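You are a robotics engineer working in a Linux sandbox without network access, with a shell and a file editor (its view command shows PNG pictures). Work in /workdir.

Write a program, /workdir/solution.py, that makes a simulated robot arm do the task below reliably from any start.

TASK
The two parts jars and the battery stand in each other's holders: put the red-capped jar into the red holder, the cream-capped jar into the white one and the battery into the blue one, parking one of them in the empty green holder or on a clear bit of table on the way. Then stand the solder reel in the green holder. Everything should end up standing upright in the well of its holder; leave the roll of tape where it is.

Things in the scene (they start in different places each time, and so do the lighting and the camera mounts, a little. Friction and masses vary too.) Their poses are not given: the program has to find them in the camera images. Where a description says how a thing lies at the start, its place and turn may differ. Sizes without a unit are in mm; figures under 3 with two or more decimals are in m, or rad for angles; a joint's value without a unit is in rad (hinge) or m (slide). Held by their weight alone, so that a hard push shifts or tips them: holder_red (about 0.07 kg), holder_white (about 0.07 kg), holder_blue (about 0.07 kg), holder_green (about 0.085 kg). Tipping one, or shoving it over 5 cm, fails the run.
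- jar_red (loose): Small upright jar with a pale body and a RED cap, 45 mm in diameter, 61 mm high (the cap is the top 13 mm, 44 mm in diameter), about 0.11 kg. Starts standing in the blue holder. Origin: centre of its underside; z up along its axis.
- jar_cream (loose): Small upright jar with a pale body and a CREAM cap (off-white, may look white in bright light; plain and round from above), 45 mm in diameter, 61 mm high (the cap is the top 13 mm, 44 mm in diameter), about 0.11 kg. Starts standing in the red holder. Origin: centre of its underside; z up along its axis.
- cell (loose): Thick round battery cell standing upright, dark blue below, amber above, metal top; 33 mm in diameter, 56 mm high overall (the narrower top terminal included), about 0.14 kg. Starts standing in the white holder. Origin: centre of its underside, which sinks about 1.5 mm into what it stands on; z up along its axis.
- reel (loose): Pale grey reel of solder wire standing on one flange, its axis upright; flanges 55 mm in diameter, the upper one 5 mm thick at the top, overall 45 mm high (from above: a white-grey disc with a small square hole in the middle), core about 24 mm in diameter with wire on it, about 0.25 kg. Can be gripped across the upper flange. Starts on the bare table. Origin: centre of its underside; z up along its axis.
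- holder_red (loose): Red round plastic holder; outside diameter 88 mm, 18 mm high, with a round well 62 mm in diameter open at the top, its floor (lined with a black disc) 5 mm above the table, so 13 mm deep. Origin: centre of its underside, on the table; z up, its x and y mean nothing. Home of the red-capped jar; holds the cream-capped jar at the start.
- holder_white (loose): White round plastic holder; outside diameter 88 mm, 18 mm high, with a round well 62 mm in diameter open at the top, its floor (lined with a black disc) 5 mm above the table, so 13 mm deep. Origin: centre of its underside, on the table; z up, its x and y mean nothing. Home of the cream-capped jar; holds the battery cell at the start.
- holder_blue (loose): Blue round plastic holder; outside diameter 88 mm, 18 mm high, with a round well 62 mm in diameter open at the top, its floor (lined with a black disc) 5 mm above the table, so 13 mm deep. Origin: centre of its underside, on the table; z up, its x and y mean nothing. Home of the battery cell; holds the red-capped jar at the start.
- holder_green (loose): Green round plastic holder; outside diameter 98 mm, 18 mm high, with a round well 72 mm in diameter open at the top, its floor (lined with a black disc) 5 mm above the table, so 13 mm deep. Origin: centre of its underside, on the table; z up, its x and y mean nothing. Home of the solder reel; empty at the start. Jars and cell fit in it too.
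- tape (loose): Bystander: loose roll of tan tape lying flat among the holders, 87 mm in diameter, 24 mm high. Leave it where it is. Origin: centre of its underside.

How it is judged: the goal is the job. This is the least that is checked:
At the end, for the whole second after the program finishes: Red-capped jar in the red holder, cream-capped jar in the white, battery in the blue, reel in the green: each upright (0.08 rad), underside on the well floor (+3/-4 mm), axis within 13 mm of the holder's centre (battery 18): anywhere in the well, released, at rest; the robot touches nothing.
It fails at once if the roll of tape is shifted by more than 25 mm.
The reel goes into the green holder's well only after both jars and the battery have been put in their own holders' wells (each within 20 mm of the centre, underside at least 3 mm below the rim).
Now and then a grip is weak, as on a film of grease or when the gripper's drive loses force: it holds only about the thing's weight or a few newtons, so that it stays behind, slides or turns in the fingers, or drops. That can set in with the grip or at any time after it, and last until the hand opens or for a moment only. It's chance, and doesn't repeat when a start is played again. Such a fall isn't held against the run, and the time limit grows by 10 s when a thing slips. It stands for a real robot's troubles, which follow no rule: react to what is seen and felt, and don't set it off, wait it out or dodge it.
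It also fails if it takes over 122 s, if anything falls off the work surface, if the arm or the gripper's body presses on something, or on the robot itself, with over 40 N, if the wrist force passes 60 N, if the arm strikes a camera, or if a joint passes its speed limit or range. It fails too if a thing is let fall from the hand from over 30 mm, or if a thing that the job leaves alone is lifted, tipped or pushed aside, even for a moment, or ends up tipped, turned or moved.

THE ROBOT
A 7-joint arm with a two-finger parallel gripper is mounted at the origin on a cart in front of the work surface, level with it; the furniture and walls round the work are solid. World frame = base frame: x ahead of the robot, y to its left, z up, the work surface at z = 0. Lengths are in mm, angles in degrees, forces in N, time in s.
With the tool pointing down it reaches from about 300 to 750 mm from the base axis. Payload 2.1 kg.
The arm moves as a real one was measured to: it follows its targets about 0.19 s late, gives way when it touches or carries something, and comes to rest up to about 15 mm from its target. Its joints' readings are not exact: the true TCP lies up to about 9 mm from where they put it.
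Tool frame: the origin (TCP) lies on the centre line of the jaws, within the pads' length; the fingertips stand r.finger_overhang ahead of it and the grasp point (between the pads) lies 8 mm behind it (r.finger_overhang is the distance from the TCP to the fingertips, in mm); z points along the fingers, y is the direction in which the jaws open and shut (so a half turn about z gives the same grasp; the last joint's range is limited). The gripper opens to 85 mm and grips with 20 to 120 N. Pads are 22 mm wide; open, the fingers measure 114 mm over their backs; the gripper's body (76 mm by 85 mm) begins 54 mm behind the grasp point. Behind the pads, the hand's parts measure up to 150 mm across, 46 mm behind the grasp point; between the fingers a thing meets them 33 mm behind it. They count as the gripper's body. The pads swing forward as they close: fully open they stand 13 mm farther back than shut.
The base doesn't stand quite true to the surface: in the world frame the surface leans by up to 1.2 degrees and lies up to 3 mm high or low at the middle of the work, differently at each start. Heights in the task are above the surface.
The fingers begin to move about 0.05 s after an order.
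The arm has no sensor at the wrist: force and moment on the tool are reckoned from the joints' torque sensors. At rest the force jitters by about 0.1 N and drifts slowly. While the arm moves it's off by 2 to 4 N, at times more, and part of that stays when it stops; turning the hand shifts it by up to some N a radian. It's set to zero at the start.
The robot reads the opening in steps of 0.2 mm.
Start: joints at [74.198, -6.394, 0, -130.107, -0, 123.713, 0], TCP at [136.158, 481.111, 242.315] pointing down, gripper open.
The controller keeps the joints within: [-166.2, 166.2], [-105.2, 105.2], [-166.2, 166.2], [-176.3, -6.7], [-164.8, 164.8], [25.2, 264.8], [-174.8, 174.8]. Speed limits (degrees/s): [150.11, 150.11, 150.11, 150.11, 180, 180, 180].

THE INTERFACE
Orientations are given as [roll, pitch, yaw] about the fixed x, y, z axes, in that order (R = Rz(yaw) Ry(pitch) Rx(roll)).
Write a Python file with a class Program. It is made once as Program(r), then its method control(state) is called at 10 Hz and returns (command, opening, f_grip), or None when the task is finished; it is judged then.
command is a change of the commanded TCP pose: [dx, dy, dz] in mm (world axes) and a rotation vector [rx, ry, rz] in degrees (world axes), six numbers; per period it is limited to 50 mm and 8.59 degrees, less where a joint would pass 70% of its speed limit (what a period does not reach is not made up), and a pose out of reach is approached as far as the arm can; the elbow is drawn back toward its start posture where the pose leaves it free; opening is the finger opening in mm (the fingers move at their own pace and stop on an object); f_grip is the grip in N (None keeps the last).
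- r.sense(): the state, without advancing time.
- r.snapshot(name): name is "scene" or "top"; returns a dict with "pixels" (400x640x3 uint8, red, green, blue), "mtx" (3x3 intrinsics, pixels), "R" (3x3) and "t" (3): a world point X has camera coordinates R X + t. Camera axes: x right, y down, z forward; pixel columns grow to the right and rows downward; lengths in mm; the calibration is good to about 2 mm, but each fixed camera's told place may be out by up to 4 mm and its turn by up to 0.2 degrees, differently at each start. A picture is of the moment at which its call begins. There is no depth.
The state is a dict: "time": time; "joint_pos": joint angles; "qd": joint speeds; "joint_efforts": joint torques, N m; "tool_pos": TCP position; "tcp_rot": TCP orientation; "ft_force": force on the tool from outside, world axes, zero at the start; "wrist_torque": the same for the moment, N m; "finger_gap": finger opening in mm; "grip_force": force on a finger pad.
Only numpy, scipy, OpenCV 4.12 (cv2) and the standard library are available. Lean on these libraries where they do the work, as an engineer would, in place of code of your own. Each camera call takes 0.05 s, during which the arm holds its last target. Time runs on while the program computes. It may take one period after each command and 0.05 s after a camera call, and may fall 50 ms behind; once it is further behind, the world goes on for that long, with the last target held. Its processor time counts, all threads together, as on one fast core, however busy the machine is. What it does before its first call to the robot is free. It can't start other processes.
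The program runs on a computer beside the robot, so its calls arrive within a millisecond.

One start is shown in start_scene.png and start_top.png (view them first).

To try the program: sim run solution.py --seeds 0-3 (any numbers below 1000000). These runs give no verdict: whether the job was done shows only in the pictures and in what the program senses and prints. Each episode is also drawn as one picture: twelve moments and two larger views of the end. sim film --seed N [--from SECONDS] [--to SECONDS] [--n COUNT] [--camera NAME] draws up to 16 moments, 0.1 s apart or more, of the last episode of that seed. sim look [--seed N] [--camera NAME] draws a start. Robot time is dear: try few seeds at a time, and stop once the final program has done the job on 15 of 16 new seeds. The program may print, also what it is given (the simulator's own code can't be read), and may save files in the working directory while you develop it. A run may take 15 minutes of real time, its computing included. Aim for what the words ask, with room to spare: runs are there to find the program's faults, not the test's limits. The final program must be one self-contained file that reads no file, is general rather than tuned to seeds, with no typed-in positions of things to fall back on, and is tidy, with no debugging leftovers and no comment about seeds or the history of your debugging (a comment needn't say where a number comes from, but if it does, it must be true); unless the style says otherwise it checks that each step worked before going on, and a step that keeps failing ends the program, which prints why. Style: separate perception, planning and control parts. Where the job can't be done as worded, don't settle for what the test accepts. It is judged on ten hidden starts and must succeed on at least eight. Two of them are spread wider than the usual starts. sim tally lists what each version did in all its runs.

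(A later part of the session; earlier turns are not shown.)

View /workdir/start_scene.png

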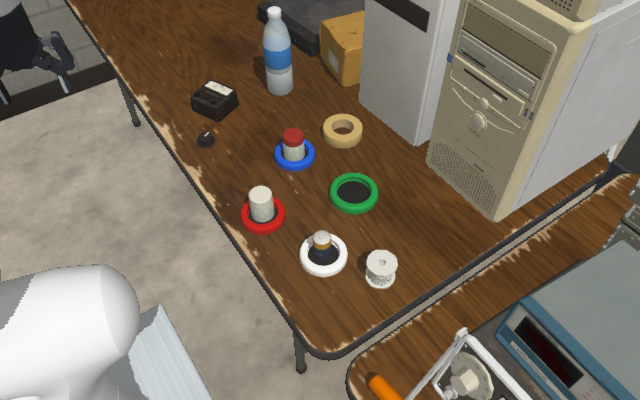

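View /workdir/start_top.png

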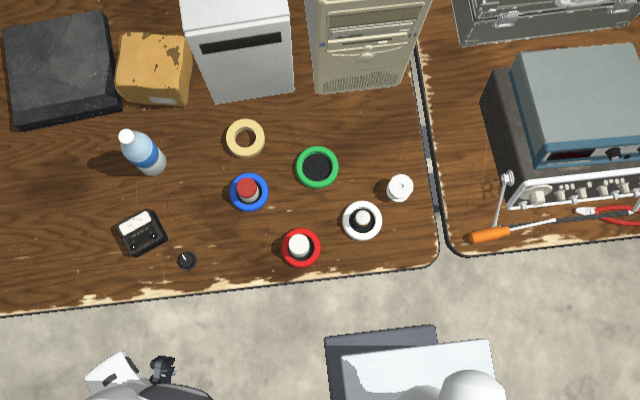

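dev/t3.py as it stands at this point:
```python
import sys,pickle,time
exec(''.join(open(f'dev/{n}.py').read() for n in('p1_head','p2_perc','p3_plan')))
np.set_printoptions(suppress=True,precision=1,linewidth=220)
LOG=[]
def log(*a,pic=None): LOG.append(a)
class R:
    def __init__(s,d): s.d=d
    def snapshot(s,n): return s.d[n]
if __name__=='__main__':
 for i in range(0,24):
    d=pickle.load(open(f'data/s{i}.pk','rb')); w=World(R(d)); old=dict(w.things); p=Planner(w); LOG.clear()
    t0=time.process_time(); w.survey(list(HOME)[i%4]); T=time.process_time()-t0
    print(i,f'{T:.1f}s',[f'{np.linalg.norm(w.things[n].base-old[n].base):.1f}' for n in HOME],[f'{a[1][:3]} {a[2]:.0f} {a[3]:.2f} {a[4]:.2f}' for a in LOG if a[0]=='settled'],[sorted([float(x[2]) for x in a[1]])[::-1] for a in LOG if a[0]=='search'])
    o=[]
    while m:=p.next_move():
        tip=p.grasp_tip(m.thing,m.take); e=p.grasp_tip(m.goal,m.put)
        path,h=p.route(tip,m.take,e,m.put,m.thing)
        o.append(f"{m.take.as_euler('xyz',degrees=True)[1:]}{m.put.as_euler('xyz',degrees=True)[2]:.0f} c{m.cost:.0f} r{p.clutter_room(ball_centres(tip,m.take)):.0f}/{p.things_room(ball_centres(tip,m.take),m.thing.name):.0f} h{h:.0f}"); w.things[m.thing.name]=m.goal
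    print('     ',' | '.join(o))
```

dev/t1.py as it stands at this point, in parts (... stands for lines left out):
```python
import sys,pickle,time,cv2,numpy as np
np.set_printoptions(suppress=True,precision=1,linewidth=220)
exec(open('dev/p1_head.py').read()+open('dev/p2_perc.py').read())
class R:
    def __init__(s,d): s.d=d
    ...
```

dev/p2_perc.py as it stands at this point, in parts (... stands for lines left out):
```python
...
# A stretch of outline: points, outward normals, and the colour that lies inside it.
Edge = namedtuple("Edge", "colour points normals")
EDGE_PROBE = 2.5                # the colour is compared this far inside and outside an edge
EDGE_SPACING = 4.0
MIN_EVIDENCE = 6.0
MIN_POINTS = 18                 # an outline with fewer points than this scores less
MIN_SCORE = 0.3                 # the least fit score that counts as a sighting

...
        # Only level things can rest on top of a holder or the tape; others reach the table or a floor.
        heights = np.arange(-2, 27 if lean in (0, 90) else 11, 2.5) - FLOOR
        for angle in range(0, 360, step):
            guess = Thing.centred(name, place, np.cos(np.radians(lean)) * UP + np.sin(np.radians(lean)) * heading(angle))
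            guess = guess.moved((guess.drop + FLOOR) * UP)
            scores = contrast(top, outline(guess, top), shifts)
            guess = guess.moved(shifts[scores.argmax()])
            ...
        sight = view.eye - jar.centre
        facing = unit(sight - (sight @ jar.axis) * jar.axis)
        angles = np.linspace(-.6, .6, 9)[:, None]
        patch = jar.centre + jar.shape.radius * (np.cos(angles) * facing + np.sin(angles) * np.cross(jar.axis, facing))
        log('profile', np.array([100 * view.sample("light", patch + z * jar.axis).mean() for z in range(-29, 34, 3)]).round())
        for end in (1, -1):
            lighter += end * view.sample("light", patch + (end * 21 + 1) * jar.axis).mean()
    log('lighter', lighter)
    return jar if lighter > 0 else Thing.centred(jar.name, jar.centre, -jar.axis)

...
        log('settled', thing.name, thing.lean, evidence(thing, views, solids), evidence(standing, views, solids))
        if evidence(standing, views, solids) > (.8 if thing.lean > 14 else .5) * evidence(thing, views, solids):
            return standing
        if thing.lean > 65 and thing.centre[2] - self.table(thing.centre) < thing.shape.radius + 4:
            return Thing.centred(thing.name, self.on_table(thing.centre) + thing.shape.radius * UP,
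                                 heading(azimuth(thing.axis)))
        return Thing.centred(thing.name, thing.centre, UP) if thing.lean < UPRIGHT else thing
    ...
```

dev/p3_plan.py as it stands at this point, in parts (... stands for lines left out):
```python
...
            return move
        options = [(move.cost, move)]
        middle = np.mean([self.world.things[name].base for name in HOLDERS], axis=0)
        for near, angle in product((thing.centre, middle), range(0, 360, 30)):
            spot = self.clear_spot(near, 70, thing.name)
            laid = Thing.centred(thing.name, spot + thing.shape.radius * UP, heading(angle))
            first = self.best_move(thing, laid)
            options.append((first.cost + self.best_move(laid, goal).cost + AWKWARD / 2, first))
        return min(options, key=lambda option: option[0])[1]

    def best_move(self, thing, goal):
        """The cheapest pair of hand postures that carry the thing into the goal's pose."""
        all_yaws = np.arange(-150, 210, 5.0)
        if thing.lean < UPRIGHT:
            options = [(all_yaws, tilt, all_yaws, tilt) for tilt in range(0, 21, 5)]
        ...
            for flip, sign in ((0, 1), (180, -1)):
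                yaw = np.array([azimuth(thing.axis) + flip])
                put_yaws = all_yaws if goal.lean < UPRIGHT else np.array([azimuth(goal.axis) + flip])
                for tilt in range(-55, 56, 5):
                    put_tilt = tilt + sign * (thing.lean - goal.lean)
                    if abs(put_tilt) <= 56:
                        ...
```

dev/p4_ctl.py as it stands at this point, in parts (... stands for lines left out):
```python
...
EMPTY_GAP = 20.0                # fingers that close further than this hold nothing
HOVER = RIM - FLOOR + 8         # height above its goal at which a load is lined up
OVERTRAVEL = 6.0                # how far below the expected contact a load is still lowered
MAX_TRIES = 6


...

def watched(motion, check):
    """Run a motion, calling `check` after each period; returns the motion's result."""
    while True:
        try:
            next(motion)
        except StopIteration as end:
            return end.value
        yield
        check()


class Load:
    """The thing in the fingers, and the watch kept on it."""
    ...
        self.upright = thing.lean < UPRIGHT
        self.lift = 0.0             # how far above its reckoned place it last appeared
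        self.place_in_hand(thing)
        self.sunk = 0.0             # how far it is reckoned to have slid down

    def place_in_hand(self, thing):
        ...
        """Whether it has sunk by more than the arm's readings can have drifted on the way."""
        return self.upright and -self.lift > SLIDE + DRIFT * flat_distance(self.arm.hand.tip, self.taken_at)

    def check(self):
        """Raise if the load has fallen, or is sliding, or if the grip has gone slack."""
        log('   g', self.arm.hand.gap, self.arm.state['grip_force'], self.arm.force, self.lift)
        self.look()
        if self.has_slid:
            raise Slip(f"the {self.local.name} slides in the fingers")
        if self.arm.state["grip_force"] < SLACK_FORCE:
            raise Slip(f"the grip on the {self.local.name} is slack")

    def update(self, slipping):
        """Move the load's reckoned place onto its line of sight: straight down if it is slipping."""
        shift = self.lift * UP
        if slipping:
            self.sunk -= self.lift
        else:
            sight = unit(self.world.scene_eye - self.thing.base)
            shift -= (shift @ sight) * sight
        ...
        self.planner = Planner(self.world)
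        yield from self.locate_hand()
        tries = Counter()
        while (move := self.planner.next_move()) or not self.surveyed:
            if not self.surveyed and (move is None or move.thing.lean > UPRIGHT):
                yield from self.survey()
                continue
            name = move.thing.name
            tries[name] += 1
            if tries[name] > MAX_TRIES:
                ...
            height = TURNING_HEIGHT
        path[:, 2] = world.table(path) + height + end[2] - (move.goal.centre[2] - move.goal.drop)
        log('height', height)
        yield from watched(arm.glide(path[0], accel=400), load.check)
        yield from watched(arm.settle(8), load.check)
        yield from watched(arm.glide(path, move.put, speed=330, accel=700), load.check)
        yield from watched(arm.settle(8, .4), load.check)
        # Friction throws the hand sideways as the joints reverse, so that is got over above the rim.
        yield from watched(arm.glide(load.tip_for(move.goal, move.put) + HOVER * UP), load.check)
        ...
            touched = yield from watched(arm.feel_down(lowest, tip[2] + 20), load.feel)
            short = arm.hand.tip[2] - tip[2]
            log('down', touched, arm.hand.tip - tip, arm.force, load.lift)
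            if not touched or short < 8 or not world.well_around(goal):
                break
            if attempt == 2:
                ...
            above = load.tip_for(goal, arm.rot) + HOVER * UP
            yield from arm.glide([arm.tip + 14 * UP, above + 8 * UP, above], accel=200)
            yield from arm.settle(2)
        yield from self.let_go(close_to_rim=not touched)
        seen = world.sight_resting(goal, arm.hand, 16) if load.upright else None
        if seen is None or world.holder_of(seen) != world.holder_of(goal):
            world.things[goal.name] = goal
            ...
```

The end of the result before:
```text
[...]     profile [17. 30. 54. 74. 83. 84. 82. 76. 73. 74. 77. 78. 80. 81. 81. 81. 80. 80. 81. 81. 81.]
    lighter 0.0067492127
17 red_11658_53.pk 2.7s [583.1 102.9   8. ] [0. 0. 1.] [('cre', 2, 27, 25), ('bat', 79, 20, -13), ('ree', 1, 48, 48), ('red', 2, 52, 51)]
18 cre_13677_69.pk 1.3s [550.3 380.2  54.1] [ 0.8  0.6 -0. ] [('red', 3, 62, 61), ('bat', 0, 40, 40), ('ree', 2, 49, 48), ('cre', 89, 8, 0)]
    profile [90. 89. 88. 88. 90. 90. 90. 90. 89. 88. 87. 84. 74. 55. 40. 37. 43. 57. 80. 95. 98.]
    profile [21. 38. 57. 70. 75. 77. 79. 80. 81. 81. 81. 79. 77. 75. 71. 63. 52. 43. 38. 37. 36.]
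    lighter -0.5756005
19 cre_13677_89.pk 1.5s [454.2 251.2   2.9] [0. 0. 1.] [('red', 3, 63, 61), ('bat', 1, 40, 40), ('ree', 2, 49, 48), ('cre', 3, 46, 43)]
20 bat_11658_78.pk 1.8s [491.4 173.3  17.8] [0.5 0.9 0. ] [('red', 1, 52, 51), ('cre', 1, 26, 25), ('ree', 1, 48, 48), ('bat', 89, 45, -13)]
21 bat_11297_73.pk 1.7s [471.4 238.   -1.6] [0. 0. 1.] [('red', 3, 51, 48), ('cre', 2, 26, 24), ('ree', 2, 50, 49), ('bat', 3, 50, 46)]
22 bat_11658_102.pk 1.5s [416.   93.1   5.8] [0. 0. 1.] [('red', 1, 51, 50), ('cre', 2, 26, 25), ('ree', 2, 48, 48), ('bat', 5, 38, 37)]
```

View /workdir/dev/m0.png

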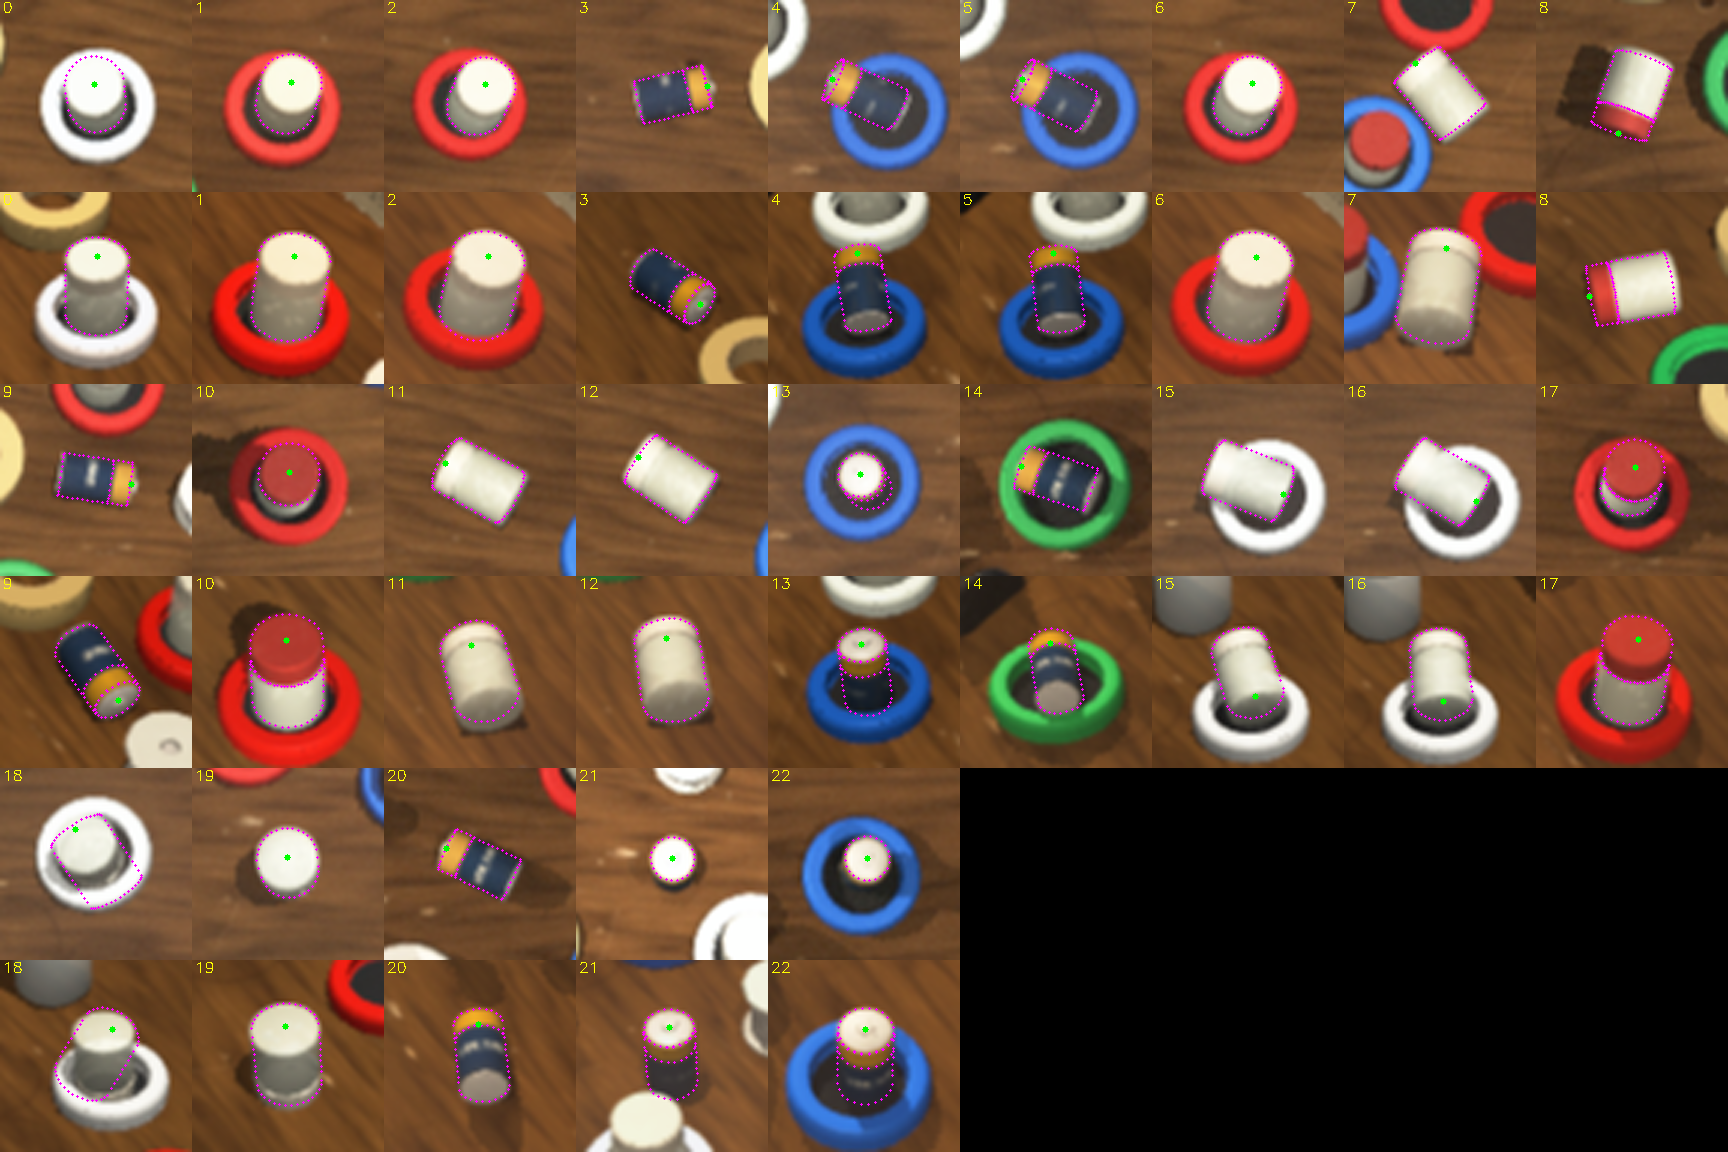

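```bash
cd /workdir; python3 - <<'E'
s=open('dev/p2_perc.py').read()
a=s.index("        patch = jar.centre");b=s.index("    log('lighter'")
s=s[:a]+'''        around = np.cos(angles) * facing + np.sin(angles) * np.cross(jar.axis, facing)
        along = np.arange(10, 27, 2.0)[:, None, None] * jar.axis
        for end in (1, -1):
            bands = jar.centre + jar.shape.radius * around + end * along
            lighter += end * view.sample("light", bands).mean(axis=1).max()
'''+s[b:]
s=s.replace('''        if thing.lean > 65 and thing.centre[2] - self.table(thing.centre) < thing.shape.radius + 4:
''','''        propped = any(flat_distance(thing.centre, other.centre) < other.spread + thing.spread - 10
                      for other in solids)
        if thing.lean > 60 and not propped:
''')
s=s.replace('''            guess = Thing.centred(name, place, np.cos(np.radians(lean)) * UP + np.sin(np.radians(lean)) * heading(angle))
''','''            axis = np.cos(np.radians(lean)) * UP + np.sin(np.radians(lean)) * heading(angle)
            guess = Thing.centred(name, place, axis)
''')
s=s.replace("MIN_EVIDENCE = 6.0\n","MIN_EVIDENCE = 6.0              # the least evidence on which a lost thing counts as found\n")
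s=s.replace("EDGE_SPACING = 4.0\n","EDGE_SPACING = 4.0              # between the points of an outline\n")
open('dev/p2_perc.py','w').write(s)

s=open('dev/p3_plan.py').read()
a=s.index("        for near, angle in product(");b=s.index("        return min(options")
s=s[:a]+'''        spots = [self.clear_spot(near, 70, thing.name) for near in (thing.centre, middle)]
        for spot, side, skew in product(spots, (-90, 90), (-30, 0, 30)):
            laid = Thing.centred(thing.name, spot + thing.shape.radius * UP, heading(azimuth(spot) + side + skew))
            first = self.best_move(thing, laid)
            options.append((first.cost + self.best_move(laid, goal).cost + AWKWARD / 2, first))
'''+s[b:]
s=s.replace("for tilt in range(-55, 56, 5):","for tilt in range(-55, 56, 10):").replace("all_yaws = np.arange(-150, 210, 5.0)","all_yaws = np.arange(-130, 181, 5.0)")
open('dev/p3_plan.py','w').write(s)

s=open('dev/p4_ctl.py').read()
s=s.replace('''        yield from watched(arm.glide(path[0], accel=400), load.check)
        yield from watched(arm.settle(8), load.check)
        yield from watched(arm.glide(path, move.put, speed=330, accel=700), load.check)
''','''        watch = load.check if load.upright else load.check_grip
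        yield from watched(arm.glide(path[0], accel=400), watch)
        yield from watched(arm.settle(8), watch)
        yield from watched(arm.glide(path, move.put, speed=330, accel=700), watch)
''')
s=s.replace('''    def check(self):
        """Raise if the load has fallen, or is sliding, or if the grip has gone slack."""
''','''    def check_grip(self):
        """Raise if the load has fallen or the grip has gone slack."""
        self.feel()
        if self.arm.state["grip_force"] < SLACK_FORCE:
            raise Slip(f"the grip on the {self.local.name} is slack")

    def check(self):
        """Raise if the load has fallen, or is sliding, or if the grip has gone slack."""
''').replace('''            raise Slip(f"the {self.local.name} slides in the fingers")
        if self.arm.state["grip_force"] < SLACK_FORCE:
            raise Slip(f"the grip on the {self.local.name} is slack")
''','''            raise Slip(f"the {self.local.name} slides in the fingers")
        self.check_grip()
''')
s=s.replace("        self.sunk = 0.0 ","        self.slipped = False\n        self.sunk = 0.0 ").replace("            self.sunk -= self.lift\n","            self.slipped = True\n            self.sunk -= self.lift\n")
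s=s.replace("if not touched or short < 8 or not","if not touched or short < 8 or load.slipped or not")
s=s.replace("close_to_rim=not touched)","close_to_rim=load.slipped or not touched)")
s=s.replace("16) if load.upright else None","16) if goal.lean < UPRIGHT else None")
s=s.replace('''        while (move := self.planner.next_move()) or not self.surveyed:
            if not self.surveyed and (move is None or move.thing.lean > UPRIGHT):
                yield from self.survey()
                continue
''','''        while True:
            move = self.planner.next_move()
            if move is None and (self.surveyed or self.arm.state["time"] > LAST_SURVEY):
                break
            # Both cameras confirm the finished job, and the place of a fallen thing, which may roll.
            if not self.surveyed and (move is None or move.thing.lean > UPRIGHT):
                yield from self.survey()
                continue
''').replace("MAX_TRIES = 6","LAST_SURVEY = 115.0             # s; any later, a closing look would overrun the time allowed\nMAX_TRIES = 6")
open('dev/p4_ctl.py','w').write(s)
E
cat > dev/build.py <<'E'
import re
s=''.join(open(f'/workdir/dev/{n}.py').read() for n in('p1_head','p2_perc','p3_plan','p4_ctl'))
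s=''.join(l for l in s.splitlines(True) if not re.match(r'\s*log\(',l))
open('/workdir/solution.py','w').write(s)
E
python3 dev/build.py; export OMP_NUM_THREADS=1 OPENBLAS_NUM_THREADS=1; python3 dev/t6.py | grep -B1 lighter | cut -c1-90; python3 dev/t3.py | grep -v '|' | cut -c1-130; cat solution.py
```

```text
7 cre_11806_38.pk 1.4s [532.3   4.4  26.3] [ 0.8  0.6 -0.1] [('red', 1, 73, 73), ('bat', 2
    lighter -0.14210743
--
11 cre_11806_94.pk 1.1s [559.4 154.5  23.6] [ 0.5  0.9 -0. ] [('red', 2, 55, 54), ('bat', 
    lighter -0.13170183
12 cre_11806_114.pk 1.1s [562.4 157.4  23.6] [0.5 0.8 0. ] [('red', 2, 55, 54), ('bat', 1,
    lighter 0.12884569
--
15 cre_13677_30.pk 1.3s [584.3 386.7  43.3] [ 0.4  0.9 -0.1] [('red', 3, 63, 61), ('bat', 
    lighter -0.109700024
16 cre_13677_42.pk 1.4s [586.8 391.7  39.5] [0.5 0.9 0. ] [('red', 3, 62, 61), ('bat', 4, 
    lighter -0.097914934
--
18 cre_13677_69.pk 1.4s [550.3 380.2  54.1] [ 0.8  0.6 -0. ] [('red', 3, 62, 61), ('bat', 
    lighter -0.08447647
0 1.6s ['0.1', '0.1', '0.2', '0.1'] ['cre 2 52.69 50.60', 'bat 1 23.86 22.77', 'ree 1 50.66 50.20', 'red 1 66.93 65.89'] [[66.0, 4
1 1.3s ['0.2', '0.2', '0.1', '0.2'] ['red 1 67.70 64.92', 'bat 1 21.77 20.13', 'ree 0 52.50 52.34', 'cre 1 50.90 49.89'] [[50.0, 3
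2 1.4s ['0.1', '0.1', '0.1', '0.1'] ['red 2 67.78 64.43', 'cre 2 43.40 41.94', 'ree 1 51.94 51.77', 'bat 0 25.11 24.54'] [[24.0, 1
3 1.2s ['0.3', '0.1', '0.2', '0.0'] ['red 0 65.96 64.80', 'cre 1 45.80 44.57', 'bat 1 24.06 23.80', 'ree 1 49.49 49.24'] [[49.0, 2
4 1.4s ['0.1', '0.1', '0.0', '0.2'] ['cre 1 46.67 45.22', 'bat 1 24.12 24.00', 'ree 0 49.30 49.25', 'red 1 62.87 62.14'] [[62.0, 4
5 1.1s ['0.2', '0.2', '0.1', '0.1'] ['red 0 64.31 64.15', 'bat 2 23.61 22.63', 'ree 1 50.74 50.42', 'cre 1 47.44 47.16'] [[47.0, 2
6 1.8s ['0.1', '0.1', '0.1', '0.1'] ['red 2 71.72 70.48', 'cre 1 49.56 44.56', 'ree 1 48.30 47.94', 'bat 2 20.95 20.99'] [[20.0, 1
7 1.1s ['0.2', '0.1', '0.0', '0.0'] ['red 1 62.48 55.57', 'cre 1 47.94 47.25', 'bat 2 24.24 23.70', 'ree 1 52.74 52.60'] [[53.0, 3
8 1.5s ['0.2', '0.2', '0.1', '0.2'] ['cre 1 45.44 43.89', 'bat 1 26.81 25.73', 'ree 1 48.09 47.67', 'red 1 70.62 69.82'] [[70.0, 4
9 1.1s ['0.1', '0.2', '0.1', '0.1'] ['red 1 61.72 58.58', 'bat 2 25.38 24.44', 'ree 1 52.75 52.47', 'cre 1 42.48 42.34'] [[42.0, 2
10 1.5s ['0.1', '0.1', '0.2', '0.2'] ['red 3 68.44 64.45', 'cre 3 51.42 48.36', 'ree 0 52.40 52.28', 'bat 5 23.04 22.61'] [[23.0, 
11 1.0s ['0.2', '0.1', '0.1', '0.1'] ['red 1 73.07 72.48', 'cre 0 46.74 46.72', 'bat 1 26.01 25.78', 'ree 1 52.01 51.63'] [[52.0, 
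12 1.6s ['0.1', '0.1', '0.2', '0.1'] ['cre 1 43.72 43.24', 'bat 3 26.58 26.49', 'ree 1 51.29 51.00', 'red 2 64.21 61.99'] [[62.0, 
13 1.0s ['0.1', '0.1', '0.1', '0.1'] ['red 4 72.95 69.24', 'bat 1 25.32 24.00', 'ree 2 49.57 49.14', 'cre 2 49.78 48.39'] [[48.0, 
14 1.7s ['0.1', '0.1', '0.1', '0.1'] ['red 1 73.88 69.17', 'cre 1 47.82 47.53', 'ree 1 52.22 51.75', 'bat 1 21.69 19.49'] [[19.0, 
15 1.1s ['0.1', '0.1', '0.2', '0.1'] ['red 1 69.43 68.91', 'cre 0 49.41 48.46', 'bat 1 23.65 23.06', 'ree 1 52.73 52.55'] [[53.0, 
16 1.5s ['0.2', '0.0', '0.0', '0.2'] ['cre 1 45.33 43.16', 'bat 1 25.08 24.33', 'ree 1 49.22 49.01', 'red 2 65.16 63.47'] [[63.0, 
17 1.2s ['0.1', '0.2', '0.1', '0.1'] ['red 0 63.98 61.63', 'bat 4 26.71 25.96', 'ree 2 50.65 50.00', 'cre 2 43.71 42.36'] [[42.0, 
18 1.6s ['0.1', '0.1', '0.0', '0.1'] ['red 2 73.49 72.79', 'cre 1 50.69 47.85', 'ree 1 52.87 52.62', 'bat 2 25.58 25.05'] [[25.0, 
19 1.3s ['0.1', '0.2', '0.2', '0.1'] ['red 1 64.38 64.40', 'cre 0 47.93 47.87', 'bat 4 25.16 24.26', 'ree 1 51.49 51.31'] [[51.0, 
20 1.7s ['0.0', '0.2', '0.2', '0.2'] ['cre 1 52.67 52.34', 'bat 3 24.60 24.23', 'ree 2 53.40 52.12', 'red 4 76.60 70.65'] [[71.0, 
21 1.4s ['0.1', '0.1', '0.1', '0.1'] ['red 4 62.50 60.83', 'bat 3 24.19 23.69', 'ree 2 48.77 48.16', 'cre 3 41.55 39.60'] [[40.0, 
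22 1.4s ['0.2', '0.2', '0.2', '0.3'] ['red 3 64.69 63.86', 'cre 1 48.03 46.47', 'ree 1 49.55 49.19', 'bat 4 23.33 22.33'] [[22.0, 
23 0.9s ['0.2', '0.0', '0.1', '0.1'] ['red 1 70.80 59.19', 'cre 1 51.48 51.03', 'bat 2 28.51 27.17', 'ree 1 48.22 48.02'] [[48.0, 
"""Sort two jars and a battery into their own holders, then stand the solder reel in the green one.

Perception fits the outlines of the known shapes to colour maps of the two cameras' pictures.
Planning chooses the next move, the hand's posture and a route.  Control servoes the arm and
runs the moves, checking each step by finger gap, force and sight.

Lengths are in mm, angles in degrees.  Positions are in the frame of the scene camera's told
calibration; the top camera and the arm's own readings are registered to it at the start.
"""
from collections import Counter, deque, namedtuple
from dataclasses import dataclass, field
from itertools import product

import cv2
import numpy as np
from scipy import linalg, ndimage, optimize
from scipy.spatial.transform import Rotation

cv2.setNumThreads(1)

UP = np.array([0.0, 0.0, 1.0])
AREA = np.array([[320.0, 820.0], [-220.0, 660.0]])      # x and y range that the cameras search

# ----------------------------------------------------------------------------------------------
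# What is known beforehand: the things and the hand
# ----------------------------------------------------------------------------------------------

RIM, FLOOR = 18.0, 5.0          # a holder's rim and well floor, above the table

# One cylinder of a shape as it shows in a picture, rounded edges left off.
# Each end is free (True), adjoins a part of another colour (False), or shows no edge (None).
Part = namedtuple("Part", "colour radius z0 z1 free0 free1")
Shape = namedtuple("Shape", "radius height bore parts")


def holder_shape(colour, radius, bore):
    return Shape(radius, RIM, bore, [Part(colour, radius, 2, RIM - 4, True, True)])


SHAPES = {
    "green holder": holder_shape("green", 49, 36),
    "blue holder": holder_shape("blue", 44, 31),
    "red holder": holder_shape("red", 44, 31),
    "white holder": holder_shape("pale", 44, 31),
    "tape": Shape(43.5, 24, 25, [Part("tan", 43.5, 0, 24, True, True)]),
    "red jar": Shape(22.5, 61, 0, [Part("pale", 22, 4, 45, True, False),
                                   Part("red", 21.5, 45, 59, False, True)]),
    "cream jar": Shape(22.5, 61, 0, [Part("pale", 22, 5, 58.5, True, True)]),
    "battery": Shape(16.5, 54.5, 0, [Part("dark", 16.5, 1, 39, True, False),
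                                     Part("amber", 16.5, 39, 53.5, False, False),
                                     Part("pale", 16, 53.5, 54, False, True)]),
    "reel": Shape(27.5, 45, 0, [Part("pale", 27.5, 1.5, 4, True, None),
                                Part("pale", 27.5, 40, 44, None, True)]),
}
HOME = {"red jar": "red holder", "cream jar": "white holder", "battery": "blue holder",
        "reel": "green holder"}
STARTS_IN = {"red jar": "blue holder", "cream jar": "red holder", "battery": "white holder"}
HOLDERS = tuple(HOME.values())
UPRIGHT = 10.0                  # a thing seen to lean less than this counts as standing

MAX_REACH = 820.0               # from the base's axis, with the hand tilted outward
MAX_OPENING = 85.0
PAD_HALF_WIDTH, FINGER_THICKNESS = 11.0, 14.5


def pad_setback(gap):
    """How far the fingertips stand behind their shut position: they swing on a 57 mm link."""
    return 56.7 - np.sqrt(57.0 ** 2 - (gap / 2 - 6) ** 2)


def unit(v):
    return v / np.maximum(np.linalg.norm(v, axis=-1, keepdims=True), 1e-9)


def flat_distance(a, b):
    return np.linalg.norm((np.asarray(a)[..., :2] - np.asarray(b)[..., :2]), axis=-1)


def azimuth(v):
    return np.degrees(np.arctan2(v[1], v[0]))


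def heading(angle):
    return np.array([np.cos(np.radians(angle)), np.sin(np.radians(angle)), 0.0])


class Failure(Exception):
    """The job cannot go on."""


class Mishap(Exception):
    """A move went wrong in a way that a fresh look and another try may mend."""


class Slip(Mishap):
    """The load is still between the fingers, but they do not hold it properly."""


@dataclass
class Thing:
    name: str
    base: np.ndarray                                     # centre of the underside
    axis: np.ndarray = field(default_factory=UP.copy)

    @property
    def shape(self):
        return SHAPES[self.name]

    @property
    def centre(self):
        return self.base + self.axis * self.shape.height / 2

    @property
    def lean(self):
        return np.degrees(np.arccos(np.clip(self.axis[2], -1, 1)))

    @property
    def drop(self):
        """How far its lowest point lies below its centre (and its highest above)."""
        upright = abs(self.axis[2])
        return upright * self.shape.height / 2 + np.sqrt(max(1 - upright ** 2, 0)) * self.shape.radius

    @property
    def spread(self):
        """How far it reaches sideways from its centre."""
        return np.hypot(self.shape.radius, np.linalg.norm(self.axis[:2]) * self.shape.height / 2)

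    @classmethod
    def centred(cls, name, centre, axis):
        return cls(name, centre - axis * SHAPES[name].height / 2, axis)

    def moved(self, shift):
        return Thing(self.name, self.base + shift, self.axis)

    def within(self, points, z0, z1, inner, outer):
        """Which points lie in a ring about its axis."""
        along = (points - self.base) @ self.axis
        radial = np.linalg.norm(points - self.base - along[..., None] * self.axis, axis=-1)
        return (along > z0) & (along < z1) & (radial > inner) & (radial < outer)

    def contains(self, points):
        return self.within(points, 0, self.shape.height + 1, self.shape.bore - 1, self.shape.radius + 1)

    def shows(self, colour, points, margin=3.5):
        """Which points lie in or close to a part of it that has the colour."""
        result = np.zeros(points.shape[:-1], bool)
        if colour == "dark" and self.name in HOLDERS:
            result |= self.within(points, 0, RIM, -1, self.shape.bore + margin)
        for part in self.shape.parts:
            if part.colour == colour:
                result |= self.within(points, part.z0 - margin, part.z1 + margin,
                                      self.shape.bore - margin, part.radius + margin)
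        return result


@dataclass
class Hand:
    """The gripper.  Its origin is the point where the fingertips meet when shut."""
    tip: np.ndarray
    rot: Rotation
    gap: float

    def contains(self, points):
        x, y, z = np.moveaxis(np.abs((points - self.tip) @ self.rot.as_matrix()), -1, 0)
        behind = (self.tip - points) @ self.rot.apply(UP)
        fingers = ((behind > -2) & (x < PAD_HALF_WIDTH + 3) & (y > self.gap / 2 - 2)
                   & (y < self.gap / 2 + FINGER_THICKNESS + 3))
        knuckles = (behind > 36) & (x < 22) & (y < 78) & (y > self.gap / 2 - (behind - 34))
        body = (behind > 68) & (np.hypot(x, y) < 44)
        return fingers | knuckles | body


# ----------------------------------------------------------------------------------------------
# Perception
# ----------------------------------------------------------------------------------------------

def ramp(x, zero, one):
    return np.clip((x - zero) / (one - zero), 0, 1)


# Membership of a pixel in each colour class, from its colour ratios and its brightness v.
COLOURS = {
    "red": lambda r, g, b, v: ramp(r - 2 * g + b, .25, .45) * ramp(r - b, .2, .4),
    "green": lambda r, g, b, v: ramp(g - np.maximum(r, b), .08, .3),
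    "blue": lambda r, g, b, v: ramp(b - r, .25, .55) * ramp(v, 40, 70),
    "pale": lambda r, g, b, v: ramp(np.minimum(r, b), .52, .72) * ramp(v * b, 55, 105),
    "light": lambda r, g, b, v: v * b / 255,
    "tan": lambda r, g, b, v: (ramp(g, .66, .76) * ramp(g - b, .1, .2) * ramp(r, .8, .9)
                               * ramp(v, 70, 110)),
    "amber": lambda r, g, b, v: ramp(g - b, .18, .42) * ramp(r, .8, .9),
    "dark": lambda r, g, b, v: ramp(b, .45, .7) * ramp(v, 140, 100),
    "wood": lambda r, g, b, v: ramp(r - b, .22, .34) * ramp(g, .78, .7) * ramp(r - 2 * g + b, .38, .28),
}


class View:
    """One picture with its calibration; `shift` corrects the camera's told place."""

    def __init__(self, shot, shift=np.zeros(3)):
        self.eye = shift - shot["R"].T @ shot["t"]
        self.matrix = shot["mtx"] @ shot["R"]
        r, g, b = cv2.split(shot["pixels"].astype(np.float32))
        v = np.maximum(np.maximum(r, g), b) + 5
        self.channels = r / v, g / v, b / v, v
        self.maps = {}

    def project(self, points):
        p = (points - self.eye) @ self.matrix.T
        return p[..., :2] / p[..., 2:]

    def sample(self, colour, points):
        """Membership in a colour class where the points appear; zero outside the picture."""
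        if colour not in self.maps:
            self.maps[colour] = cv2.GaussianBlur(COLOURS[colour](*self.channels), (0, 0), 0.8)
        pixels = self.project(points).astype(np.float32)
        values = cv2.remap(self.maps[colour], pixels.reshape(-1, pixels.shape[-2], 2), None,
                           cv2.INTER_LINEAR)
        return values.reshape(points.shape[:-1])

    def discernible(self, points, colour, solids):
        """Which points of an edge are neither behind a solid nor seen against one of the same colour."""
        result = np.ones(len(points), bool)
        if solids:
            rays = unit(self.eye - points)[:, None] * np.arange(2, 150, 3.5)[:, None]
            for solid in solids:
                result &= ~solid.contains(points[:, None] + rays).any(axis=1)
                if isinstance(solid, Thing):
                    result &= ~solid.shows(colour, points[:, None] - rays).any(axis=1)
        return result


# A stretch of outline: points, outward normals, and the colour that lies inside it.
Edge = namedtuple("Edge", "colour points normals")
EDGE_PROBE = 2.5                # the colour is compared this far inside and outside an edge
EDGE_SPACING = 4.0              # between the points of an outline
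MIN_EVIDENCE = 6.0              # the least evidence on which a lost thing counts as found
MIN_POINTS = 18                 # an outline with fewer points than this scores less
MIN_SCORE = 0.3                 # the least fit score that counts as a sighting


def outline(thing, view, solids=()):
    """The edges of a thing that the camera should be able to make out among the solids."""
    axis = thing.axis
    sight = unit(view.eye - thing.centre)
    side = unit(np.cross(axis, sight))
    front = np.cross(side, axis)
    edges = []
    for part in thing.shape.parts:
        length = (part.z1 - part.z0) * (front @ sight)
        face_seen = part.free1 if axis @ sight > 0 else part.free0
        if length < 3 * EDGE_PROBE and not face_seen and None not in (part.free0, part.free1):
            continue
        points, normals = [], []
        angle = np.linspace(-1.45, 1.45, int(np.pi * part.radius / EDGE_SPACING))[:, None]
        for z, free, sign in ((part.z0, part.free0, -1), (part.z1, part.free1, 1)):
            if free is None:
                continue
            half = -front if free and sign * (axis @ sight) > 0 else front
            radial = np.cos(angle) * half + np.sin(angle) * side
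            normal = unit(np.cross(np.cross(axis, radial), sight))
            points.append(thing.base + z * axis + part.radius * radial)
            normals.append(normal * np.sign(sign * normal @ axis)[:, None])
< truncated lines 302-955 >
...] / speed, np.sqrt(6 * along[-1] / accel), 1.5 * turn / turn_speed, PERIOD)
        for u in np.linspace(0, 1, int(np.ceil(duration / PERIOD)) + 1)[1:]:
            u = u * u * (3 - 2 * u)
            self.tip = np.array([np.interp(u * along[-1], along, column) for column in path.T])
            self.rot = rot_at(u)
            yield

    def settle(self, tolerance, patience=1.2):
        """Wait for the hand to come to rest at its goal."""
        for _ in self.guarded(self.wait(patience)):
            before = self.hand.tip
            yield
            if max(np.linalg.norm(self.hand.tip - self.tip),
                   np.linalg.norm(self.hand.tip - before)) < tolerance:
                break
        if np.linalg.norm(self.hand.tip - self.tip) > 20:
            raise Mishap("the arm does not reach its goal")

    def feel_down(self, lowest, slow_from):
        """Lower the hand until it meets something (True) or its tip is down at `lowest` (False)."""
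        forces = deque([self.force[2]] * 6, maxlen=16)
        biases = deque([self.bias], maxlen=5)
        speed, touched = 0.0, False
        for _ in self.wait(8):
            touched = self.force[2] - np.median(forces) > CONTACT_FORCE
            if touched or self.hand.tip[2] < lowest + 1:
                break
            forces.append(self.force[2])
            biases.append(self.bias)
            speed = min(speed + 15, 50 if self.tip[2] > slow_from else 20)
            if flat_distance(self.hand.tip, self.tip) > 3:
                speed = min(speed, 10)
            self.tip = np.r_[self.tip[:2], max(self.tip[2] - speed * PERIOD, lowest - 3)]
            yield
        self.tip = np.r_[self.tip[:2], self.hand.tip[2]]
        if touched:
            self.bias, self.frozen = np.r_[self.bias[:2], biases[0][2], self.bias[3:]], len(self.LAG)
        return touched

    def fingers(self, opening):
        """Move the fingers and wait for them to stop."""
        self.opening = opening
        yield
        for _ in range(12):
            before = self.hand.gap
            yield
            if abs(self.hand.gap - before) < 0.5:
                break


def watched(motion, check):
    """Run a motion, calling `check` after each period; returns the motion's result."""
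    while True:
        try:
            next(motion)
        except StopIteration as end:
            return end.value
        yield
        check()


class Load:
    """The thing in the fingers, and the watch kept on it."""

    def __init__(self, thing, arm, world):
        self.arm, self.world = arm, world
        self.grip_gap, self.taken_at = arm.hand.gap, arm.hand.tip
        self.upright = thing.lean < UPRIGHT
        self.lift = 0.0             # how far above its reckoned place it last appeared
        self.place_in_hand(thing)
        self.slipped = False
        self.sunk = 0.0             # how far it is reckoned to have slid down

    def place_in_hand(self, thing):
        hand = self.arm.hand
        back = hand.rot.inv()
        self.local = Thing(thing.name, back.apply(thing.base - hand.tip), back.apply(thing.axis))

    def at(self, tip, rot):
        return Thing(self.local.name, tip + rot.apply(self.local.base), rot.apply(self.local.axis))

    @property
    def thing(self):
        return self.at(self.arm.hand.tip, self.arm.hand.rot)

    def tip_for(self, goal, rot):
        """Where the hand's tip must be for the load to rest where `goal` does."""
        held = self.at(np.zeros(3), rot)
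        if goal.lean < UPRIGHT:
            return goal.base - held.base
        return goal.centre - held.centre + (held.drop - goal.drop) * UP

    def feel(self):
        if self.arm.hand.gap < min(self.grip_gap, 2 * self.local.shape.radius) - 10:
            raise Mishap(f"the {self.local.name} fell out of the fingers")

    def look(self):
        """Follow the load in the scene camera."""
        self.feel()
        thing = self.thing
        shift = self.world.sight_load(thing.moved(self.lift * UP), self.arm.hand,
                                      (14, 32) if self.upright else ())
        if shift is not None:
            self.lift += shift[2]
            self.place_in_hand(thing.moved(shift * [.5, .5, 0]))

    @property
    def has_slid(self):
        """Whether it has sunk by more than the arm's readings can have drifted on the way."""
        return self.upright and -self.lift > SLIDE + DRIFT * flat_distance(self.arm.hand.tip, self.taken_at)

    def check_grip(self):
        """Raise if the load has fallen or the grip has gone slack."""
        self.feel()
        if self.arm.state["grip_force"] < SLACK_FORCE:
            raise Slip(f"the grip on the {self.local.name} is slack")

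    def check(self):
        """Raise if the load has fallen, or is sliding, or if the grip has gone slack."""
        self.look()
        if self.has_slid:
            raise Slip(f"the {self.local.name} slides in the fingers")
        self.check_grip()

    def update(self, slipping):
        """Move the load's reckoned place onto its line of sight: straight down if it is slipping."""
        shift = self.lift * UP
        if slipping:
            self.slipped = True
            self.sunk -= self.lift
        else:
            sight = unit(self.world.scene_eye - self.thing.base)
            shift -= (shift @ sight) * sight
        self.place_in_hand(self.thing.moved(shift))
        self.lift = 0.0


class Program:
    def __init__(self, robot):
        self.robot = robot
        self.arm = Arm(robot)
        self.lookout = self.arm.hand        # the start pose, from which the arm hides nothing
        self.surveyed = False               # whether both cameras have seen things since the last move
        self.job = self.run()

    def control(self, state):
        self.arm.read(state)
        try:
            next(self.job)
        except StopIteration:
            return None
        except (Failure, Mishap) as reason:
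            print(f"Stopped: {reason}.")
            return None
        return self.arm.command(), self.arm.opening, GRIP_FORCE

    def run(self):
        self.world = World(self.robot)
        self.planner = Planner(self.world)
        yield from self.locate_hand()
        tries = Counter()
        while True:
            move = self.planner.next_move()
            if move is None and (self.surveyed or self.arm.state["time"] > LAST_SURVEY):
                break
            # Both cameras confirm the finished job, and the place of a fallen thing, which may roll.
            if not self.surveyed and (move is None or move.thing.lean > UPRIGHT):
                yield from self.survey()
                continue
            name = move.thing.name
            tries[name] += 1
            if tries[name] > MAX_TRIES:
                raise Failure(f"the {name} is still not home after {MAX_TRIES} tries")
            try:
                self.surveyed = False
                yield from self.transfer(move)
            except Mishap as mishap:
                print(f"{self.arm.state['time']:.1f} s: {mishap}; looking again.")
                yield from self.recover(name)
        print("Done: everything stands in its holder.")

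    def travel(self, tip, rot):
        """Take the empty hand to a pose above the things."""
        path, _ = self.planner.route(self.arm.tip, self.arm.rot, tip, rot)
        yield from self.arm.glide(path, rot, speed=380, accel=800)
        yield from self.arm.settle(4)

    def above(self, point):
        return self.world.on_table(point) + TRAVEL_HEIGHT * UP

    def rise(self):
        tip = self.above(self.arm.tip)
        yield from self.arm.glide(tip if tip[2] > self.arm.tip[2] else self.arm.tip)
        yield from self.arm.settle(10)

    def survey(self, lost=None):
        yield from self.travel(self.lookout.tip, self.lookout.rot)
        self.world.survey(lost)
        self.surveyed = True

    def locate_hand(self):
        """Touch the table with shut fingers and see where they are, to correct the arm's readings."""
        arm, world = self.arm, self.world
        middle = np.mean([world.things[name].base for name in HOME.values()], axis=0)
        spot = self.planner.clear_spot(middle, 60)
        yaws = azimuth(spot - world.scene_eye) + np.arange(-30, 31, 5.0)
        rots = posture(yaws, 0)
        room = self.planner.clutter_room(ball_centres(spot, rots))
        arm.opening = 0.0
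        yield from self.travel(self.above(spot), rots[(np.minimum(room, 30) - np.abs(yaws - yaws.mean()) / 5).argmax()])
        yield from arm.glide(spot + 30 * UP)
        if not (yield from arm.feel_down(spot[2] - 25, spot[2] + 20)):
            raise Failure("the table is not where the cameras show it")
        yield from arm.wait(.2)
        arm.shift_frame((world.table(arm.hand.tip) - arm.hand.tip[2]) * UP)
        shift = world.find_fingertips(arm.hand)
        if shift is None:
            print("The fingertips cannot be made out; relying on the arm's readings sideways.")
        else:
            arm.shift_frame(shift)
        yield from self.rise()

    def transfer(self, move):
        """Carry out one move; a load that slips is put down at once, to be taken afresh."""
        load = yield from self.take(move.thing, move.take)
        goal = move.goal
        try:
            yield from self.carry(load, move)
        except Slip as slip:
            print(f"{self.arm.state['time']:.1f} s: {slip}; putting it down.")
            goal = yield from self.rescue(load, move)
        yield from self.put(load, goal)

    def take(self, thing, rot):
        arm = self.arm
        width = 2 * thing.shape.radius
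        arm.opening = min(width + (34 if thing.lean < 60 else 22), MAX_OPENING)
        tip = self.planner.grasp_tip(thing, rot)
        yield from self.travel(self.above(tip), rot)
        if thing.lean < UPRIGHT:
            yield from arm.glide(tip, accel=300)
            yield from arm.settle(1.5, .8)
        else:
            if (yield from arm.feel_down(tip[2], tip[2] + 25)):
                yield from arm.glide(arm.tip + (pad_setback(arm.opening) + 1) * UP)
        yield from arm.fingers(0)
        if not width - 10 < arm.hand.gap < width + 6:
            raise Mishap(f"the fingers did not close on the {thing.name}")
        jaws = unit(arm.hand.rot.apply([0, 1, 0]) * [1, 1, 0])
        between = thing.moved(jaws * (jaws @ (arm.hand.tip - thing.centre)))
        seen = self.world.sight_resting(between, arm.hand, 8, [jaws]) or between
        self.world.things[thing.name] = seen
        load = Load(seen, arm, self.world)
        return load

    def carry(self, load, move):
        """Lift the load and bring it over its goal, watching it all the way."""
        arm, world = self.arm, self.world
        load.check()
        end = load.tip_for(move.goal, move.put)
        path, height = self.planner.route(arm.tip, arm.rot, end, move.put, load.thing)
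        if max(move.thing.lean, move.goal.lean) > UPRIGHT:
            height = TURNING_HEIGHT
        path[:, 2] = world.table(path) + height + end[2] - (move.goal.centre[2] - move.goal.drop)
        watch = load.check if load.upright else load.check_grip
        yield from watched(arm.glide(path[0], accel=400), watch)
        yield from watched(arm.settle(8), watch)
        yield from watched(arm.glide(path, move.put, speed=330, accel=700), watch)
        yield from watched(arm.settle(8, .4), load.check)
        # Friction throws the hand sideways as the joints reverse, so that is got over above the rim.
        yield from watched(arm.glide(load.tip_for(move.goal, move.put) + HOVER * UP), load.check)
        yield from watched(arm.settle(2, 1.0), load.check)
        load.update(slipping=False)

    def rescue(self, load, move):
        """Bring a slipping load over the nearest safe place; returns that place."""
        arm = self.arm
        load.update(slipping=True)
        place = self.planner.refuge(load.at(arm.tip, arm.rot), move._replace(thing=self.world.things[move.thing.name]))
        rot = move.put if move.thing.lean > UPRIGHT else arm.rot
        tip = load.tip_for(place, rot)
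        if flat_distance(tip, arm.tip) > 6:
            tip[2] = max(arm.tip[2], tip[2] + RIM + 6)
            yield from watched(arm.glide([np.r_[arm.tip[:2], tip[2]], tip], rot), load.feel)
        else:
            arm.tip = np.r_[arm.tip[:2], min(arm.tip[2], arm.hand.tip[2])]
        yield from watched(arm.settle(5, .5), load.feel)
        load.look()
        load.update(slipping=True)
        return place

    def put(self, load, goal):
        """Lower the load until it rests, let go, and see that it stands where it should."""
        arm, world = self.arm, self.world
        for attempt in range(3):
            tip = load.tip_for(goal, arm.rot)
            yield from arm.glide(np.r_[tip[:2], arm.tip[2]])
            lowest = tip[2] - max(load.sunk, 0) - OVERTRAVEL
            touched = yield from watched(arm.feel_down(lowest, tip[2] + 20), load.feel)
            short = arm.hand.tip[2] - tip[2]
            if not touched or short < 8 or load.slipped or not world.well_around(goal):
                break
            if attempt == 2:
                raise Mishap(f"the {goal.name} does not go into the well")
            on_rim = load.thing
            on_rim.base[2] = goal.base[2] + RIM - FLOOR
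            load.place_in_hand(world.sight_resting(on_rim, arm.hand, 14) or on_rim)
            above = load.tip_for(goal, arm.rot) + HOVER * UP
            yield from arm.glide([arm.tip + 14 * UP, above + 8 * UP, above], accel=200)
            yield from arm.settle(2)
        yield from self.let_go(close_to_rim=load.slipped or not touched)
        seen = world.sight_resting(goal, arm.hand, 16) if goal.lean < UPRIGHT else None
        if seen is None or world.holder_of(seen) != world.holder_of(goal):
            world.things[goal.name] = goal
            yield from self.survey(lost=goal.name)
        else:
            world.things[goal.name] = seen

    def let_go(self, close_to_rim=True):
        """Open the fingers gently and rise.  Close to a rim they come up before they open wide."""
        arm = self.arm
        if arm.opening == 0 and arm.hand.gap > EMPTY_GAP:
            gap = arm.hand.gap
            for slack in (1, 2, 4, 8):
                arm.opening = gap + slack
                yield
            if close_to_rim:
                yield from arm.glide(arm.tip + 8 * UP)
                yield from arm.wait(.2)
            yield from arm.fingers(min(gap + 28, MAX_OPENING))
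        yield from self.rise()

    def recover(self, name):
        """After a mishap, lower whatever is still in the fingers, let go, and look for it."""
        arm = self.arm
        if arm.opening == 0 and arm.hand.gap > EMPTY_GAP:
            yield from arm.feel_down(self.world.table(arm.tip) + RIM + 4, arm.tip[2] - 30)
        yield from self.let_go()
        yield from self.survey(lost=name)
```

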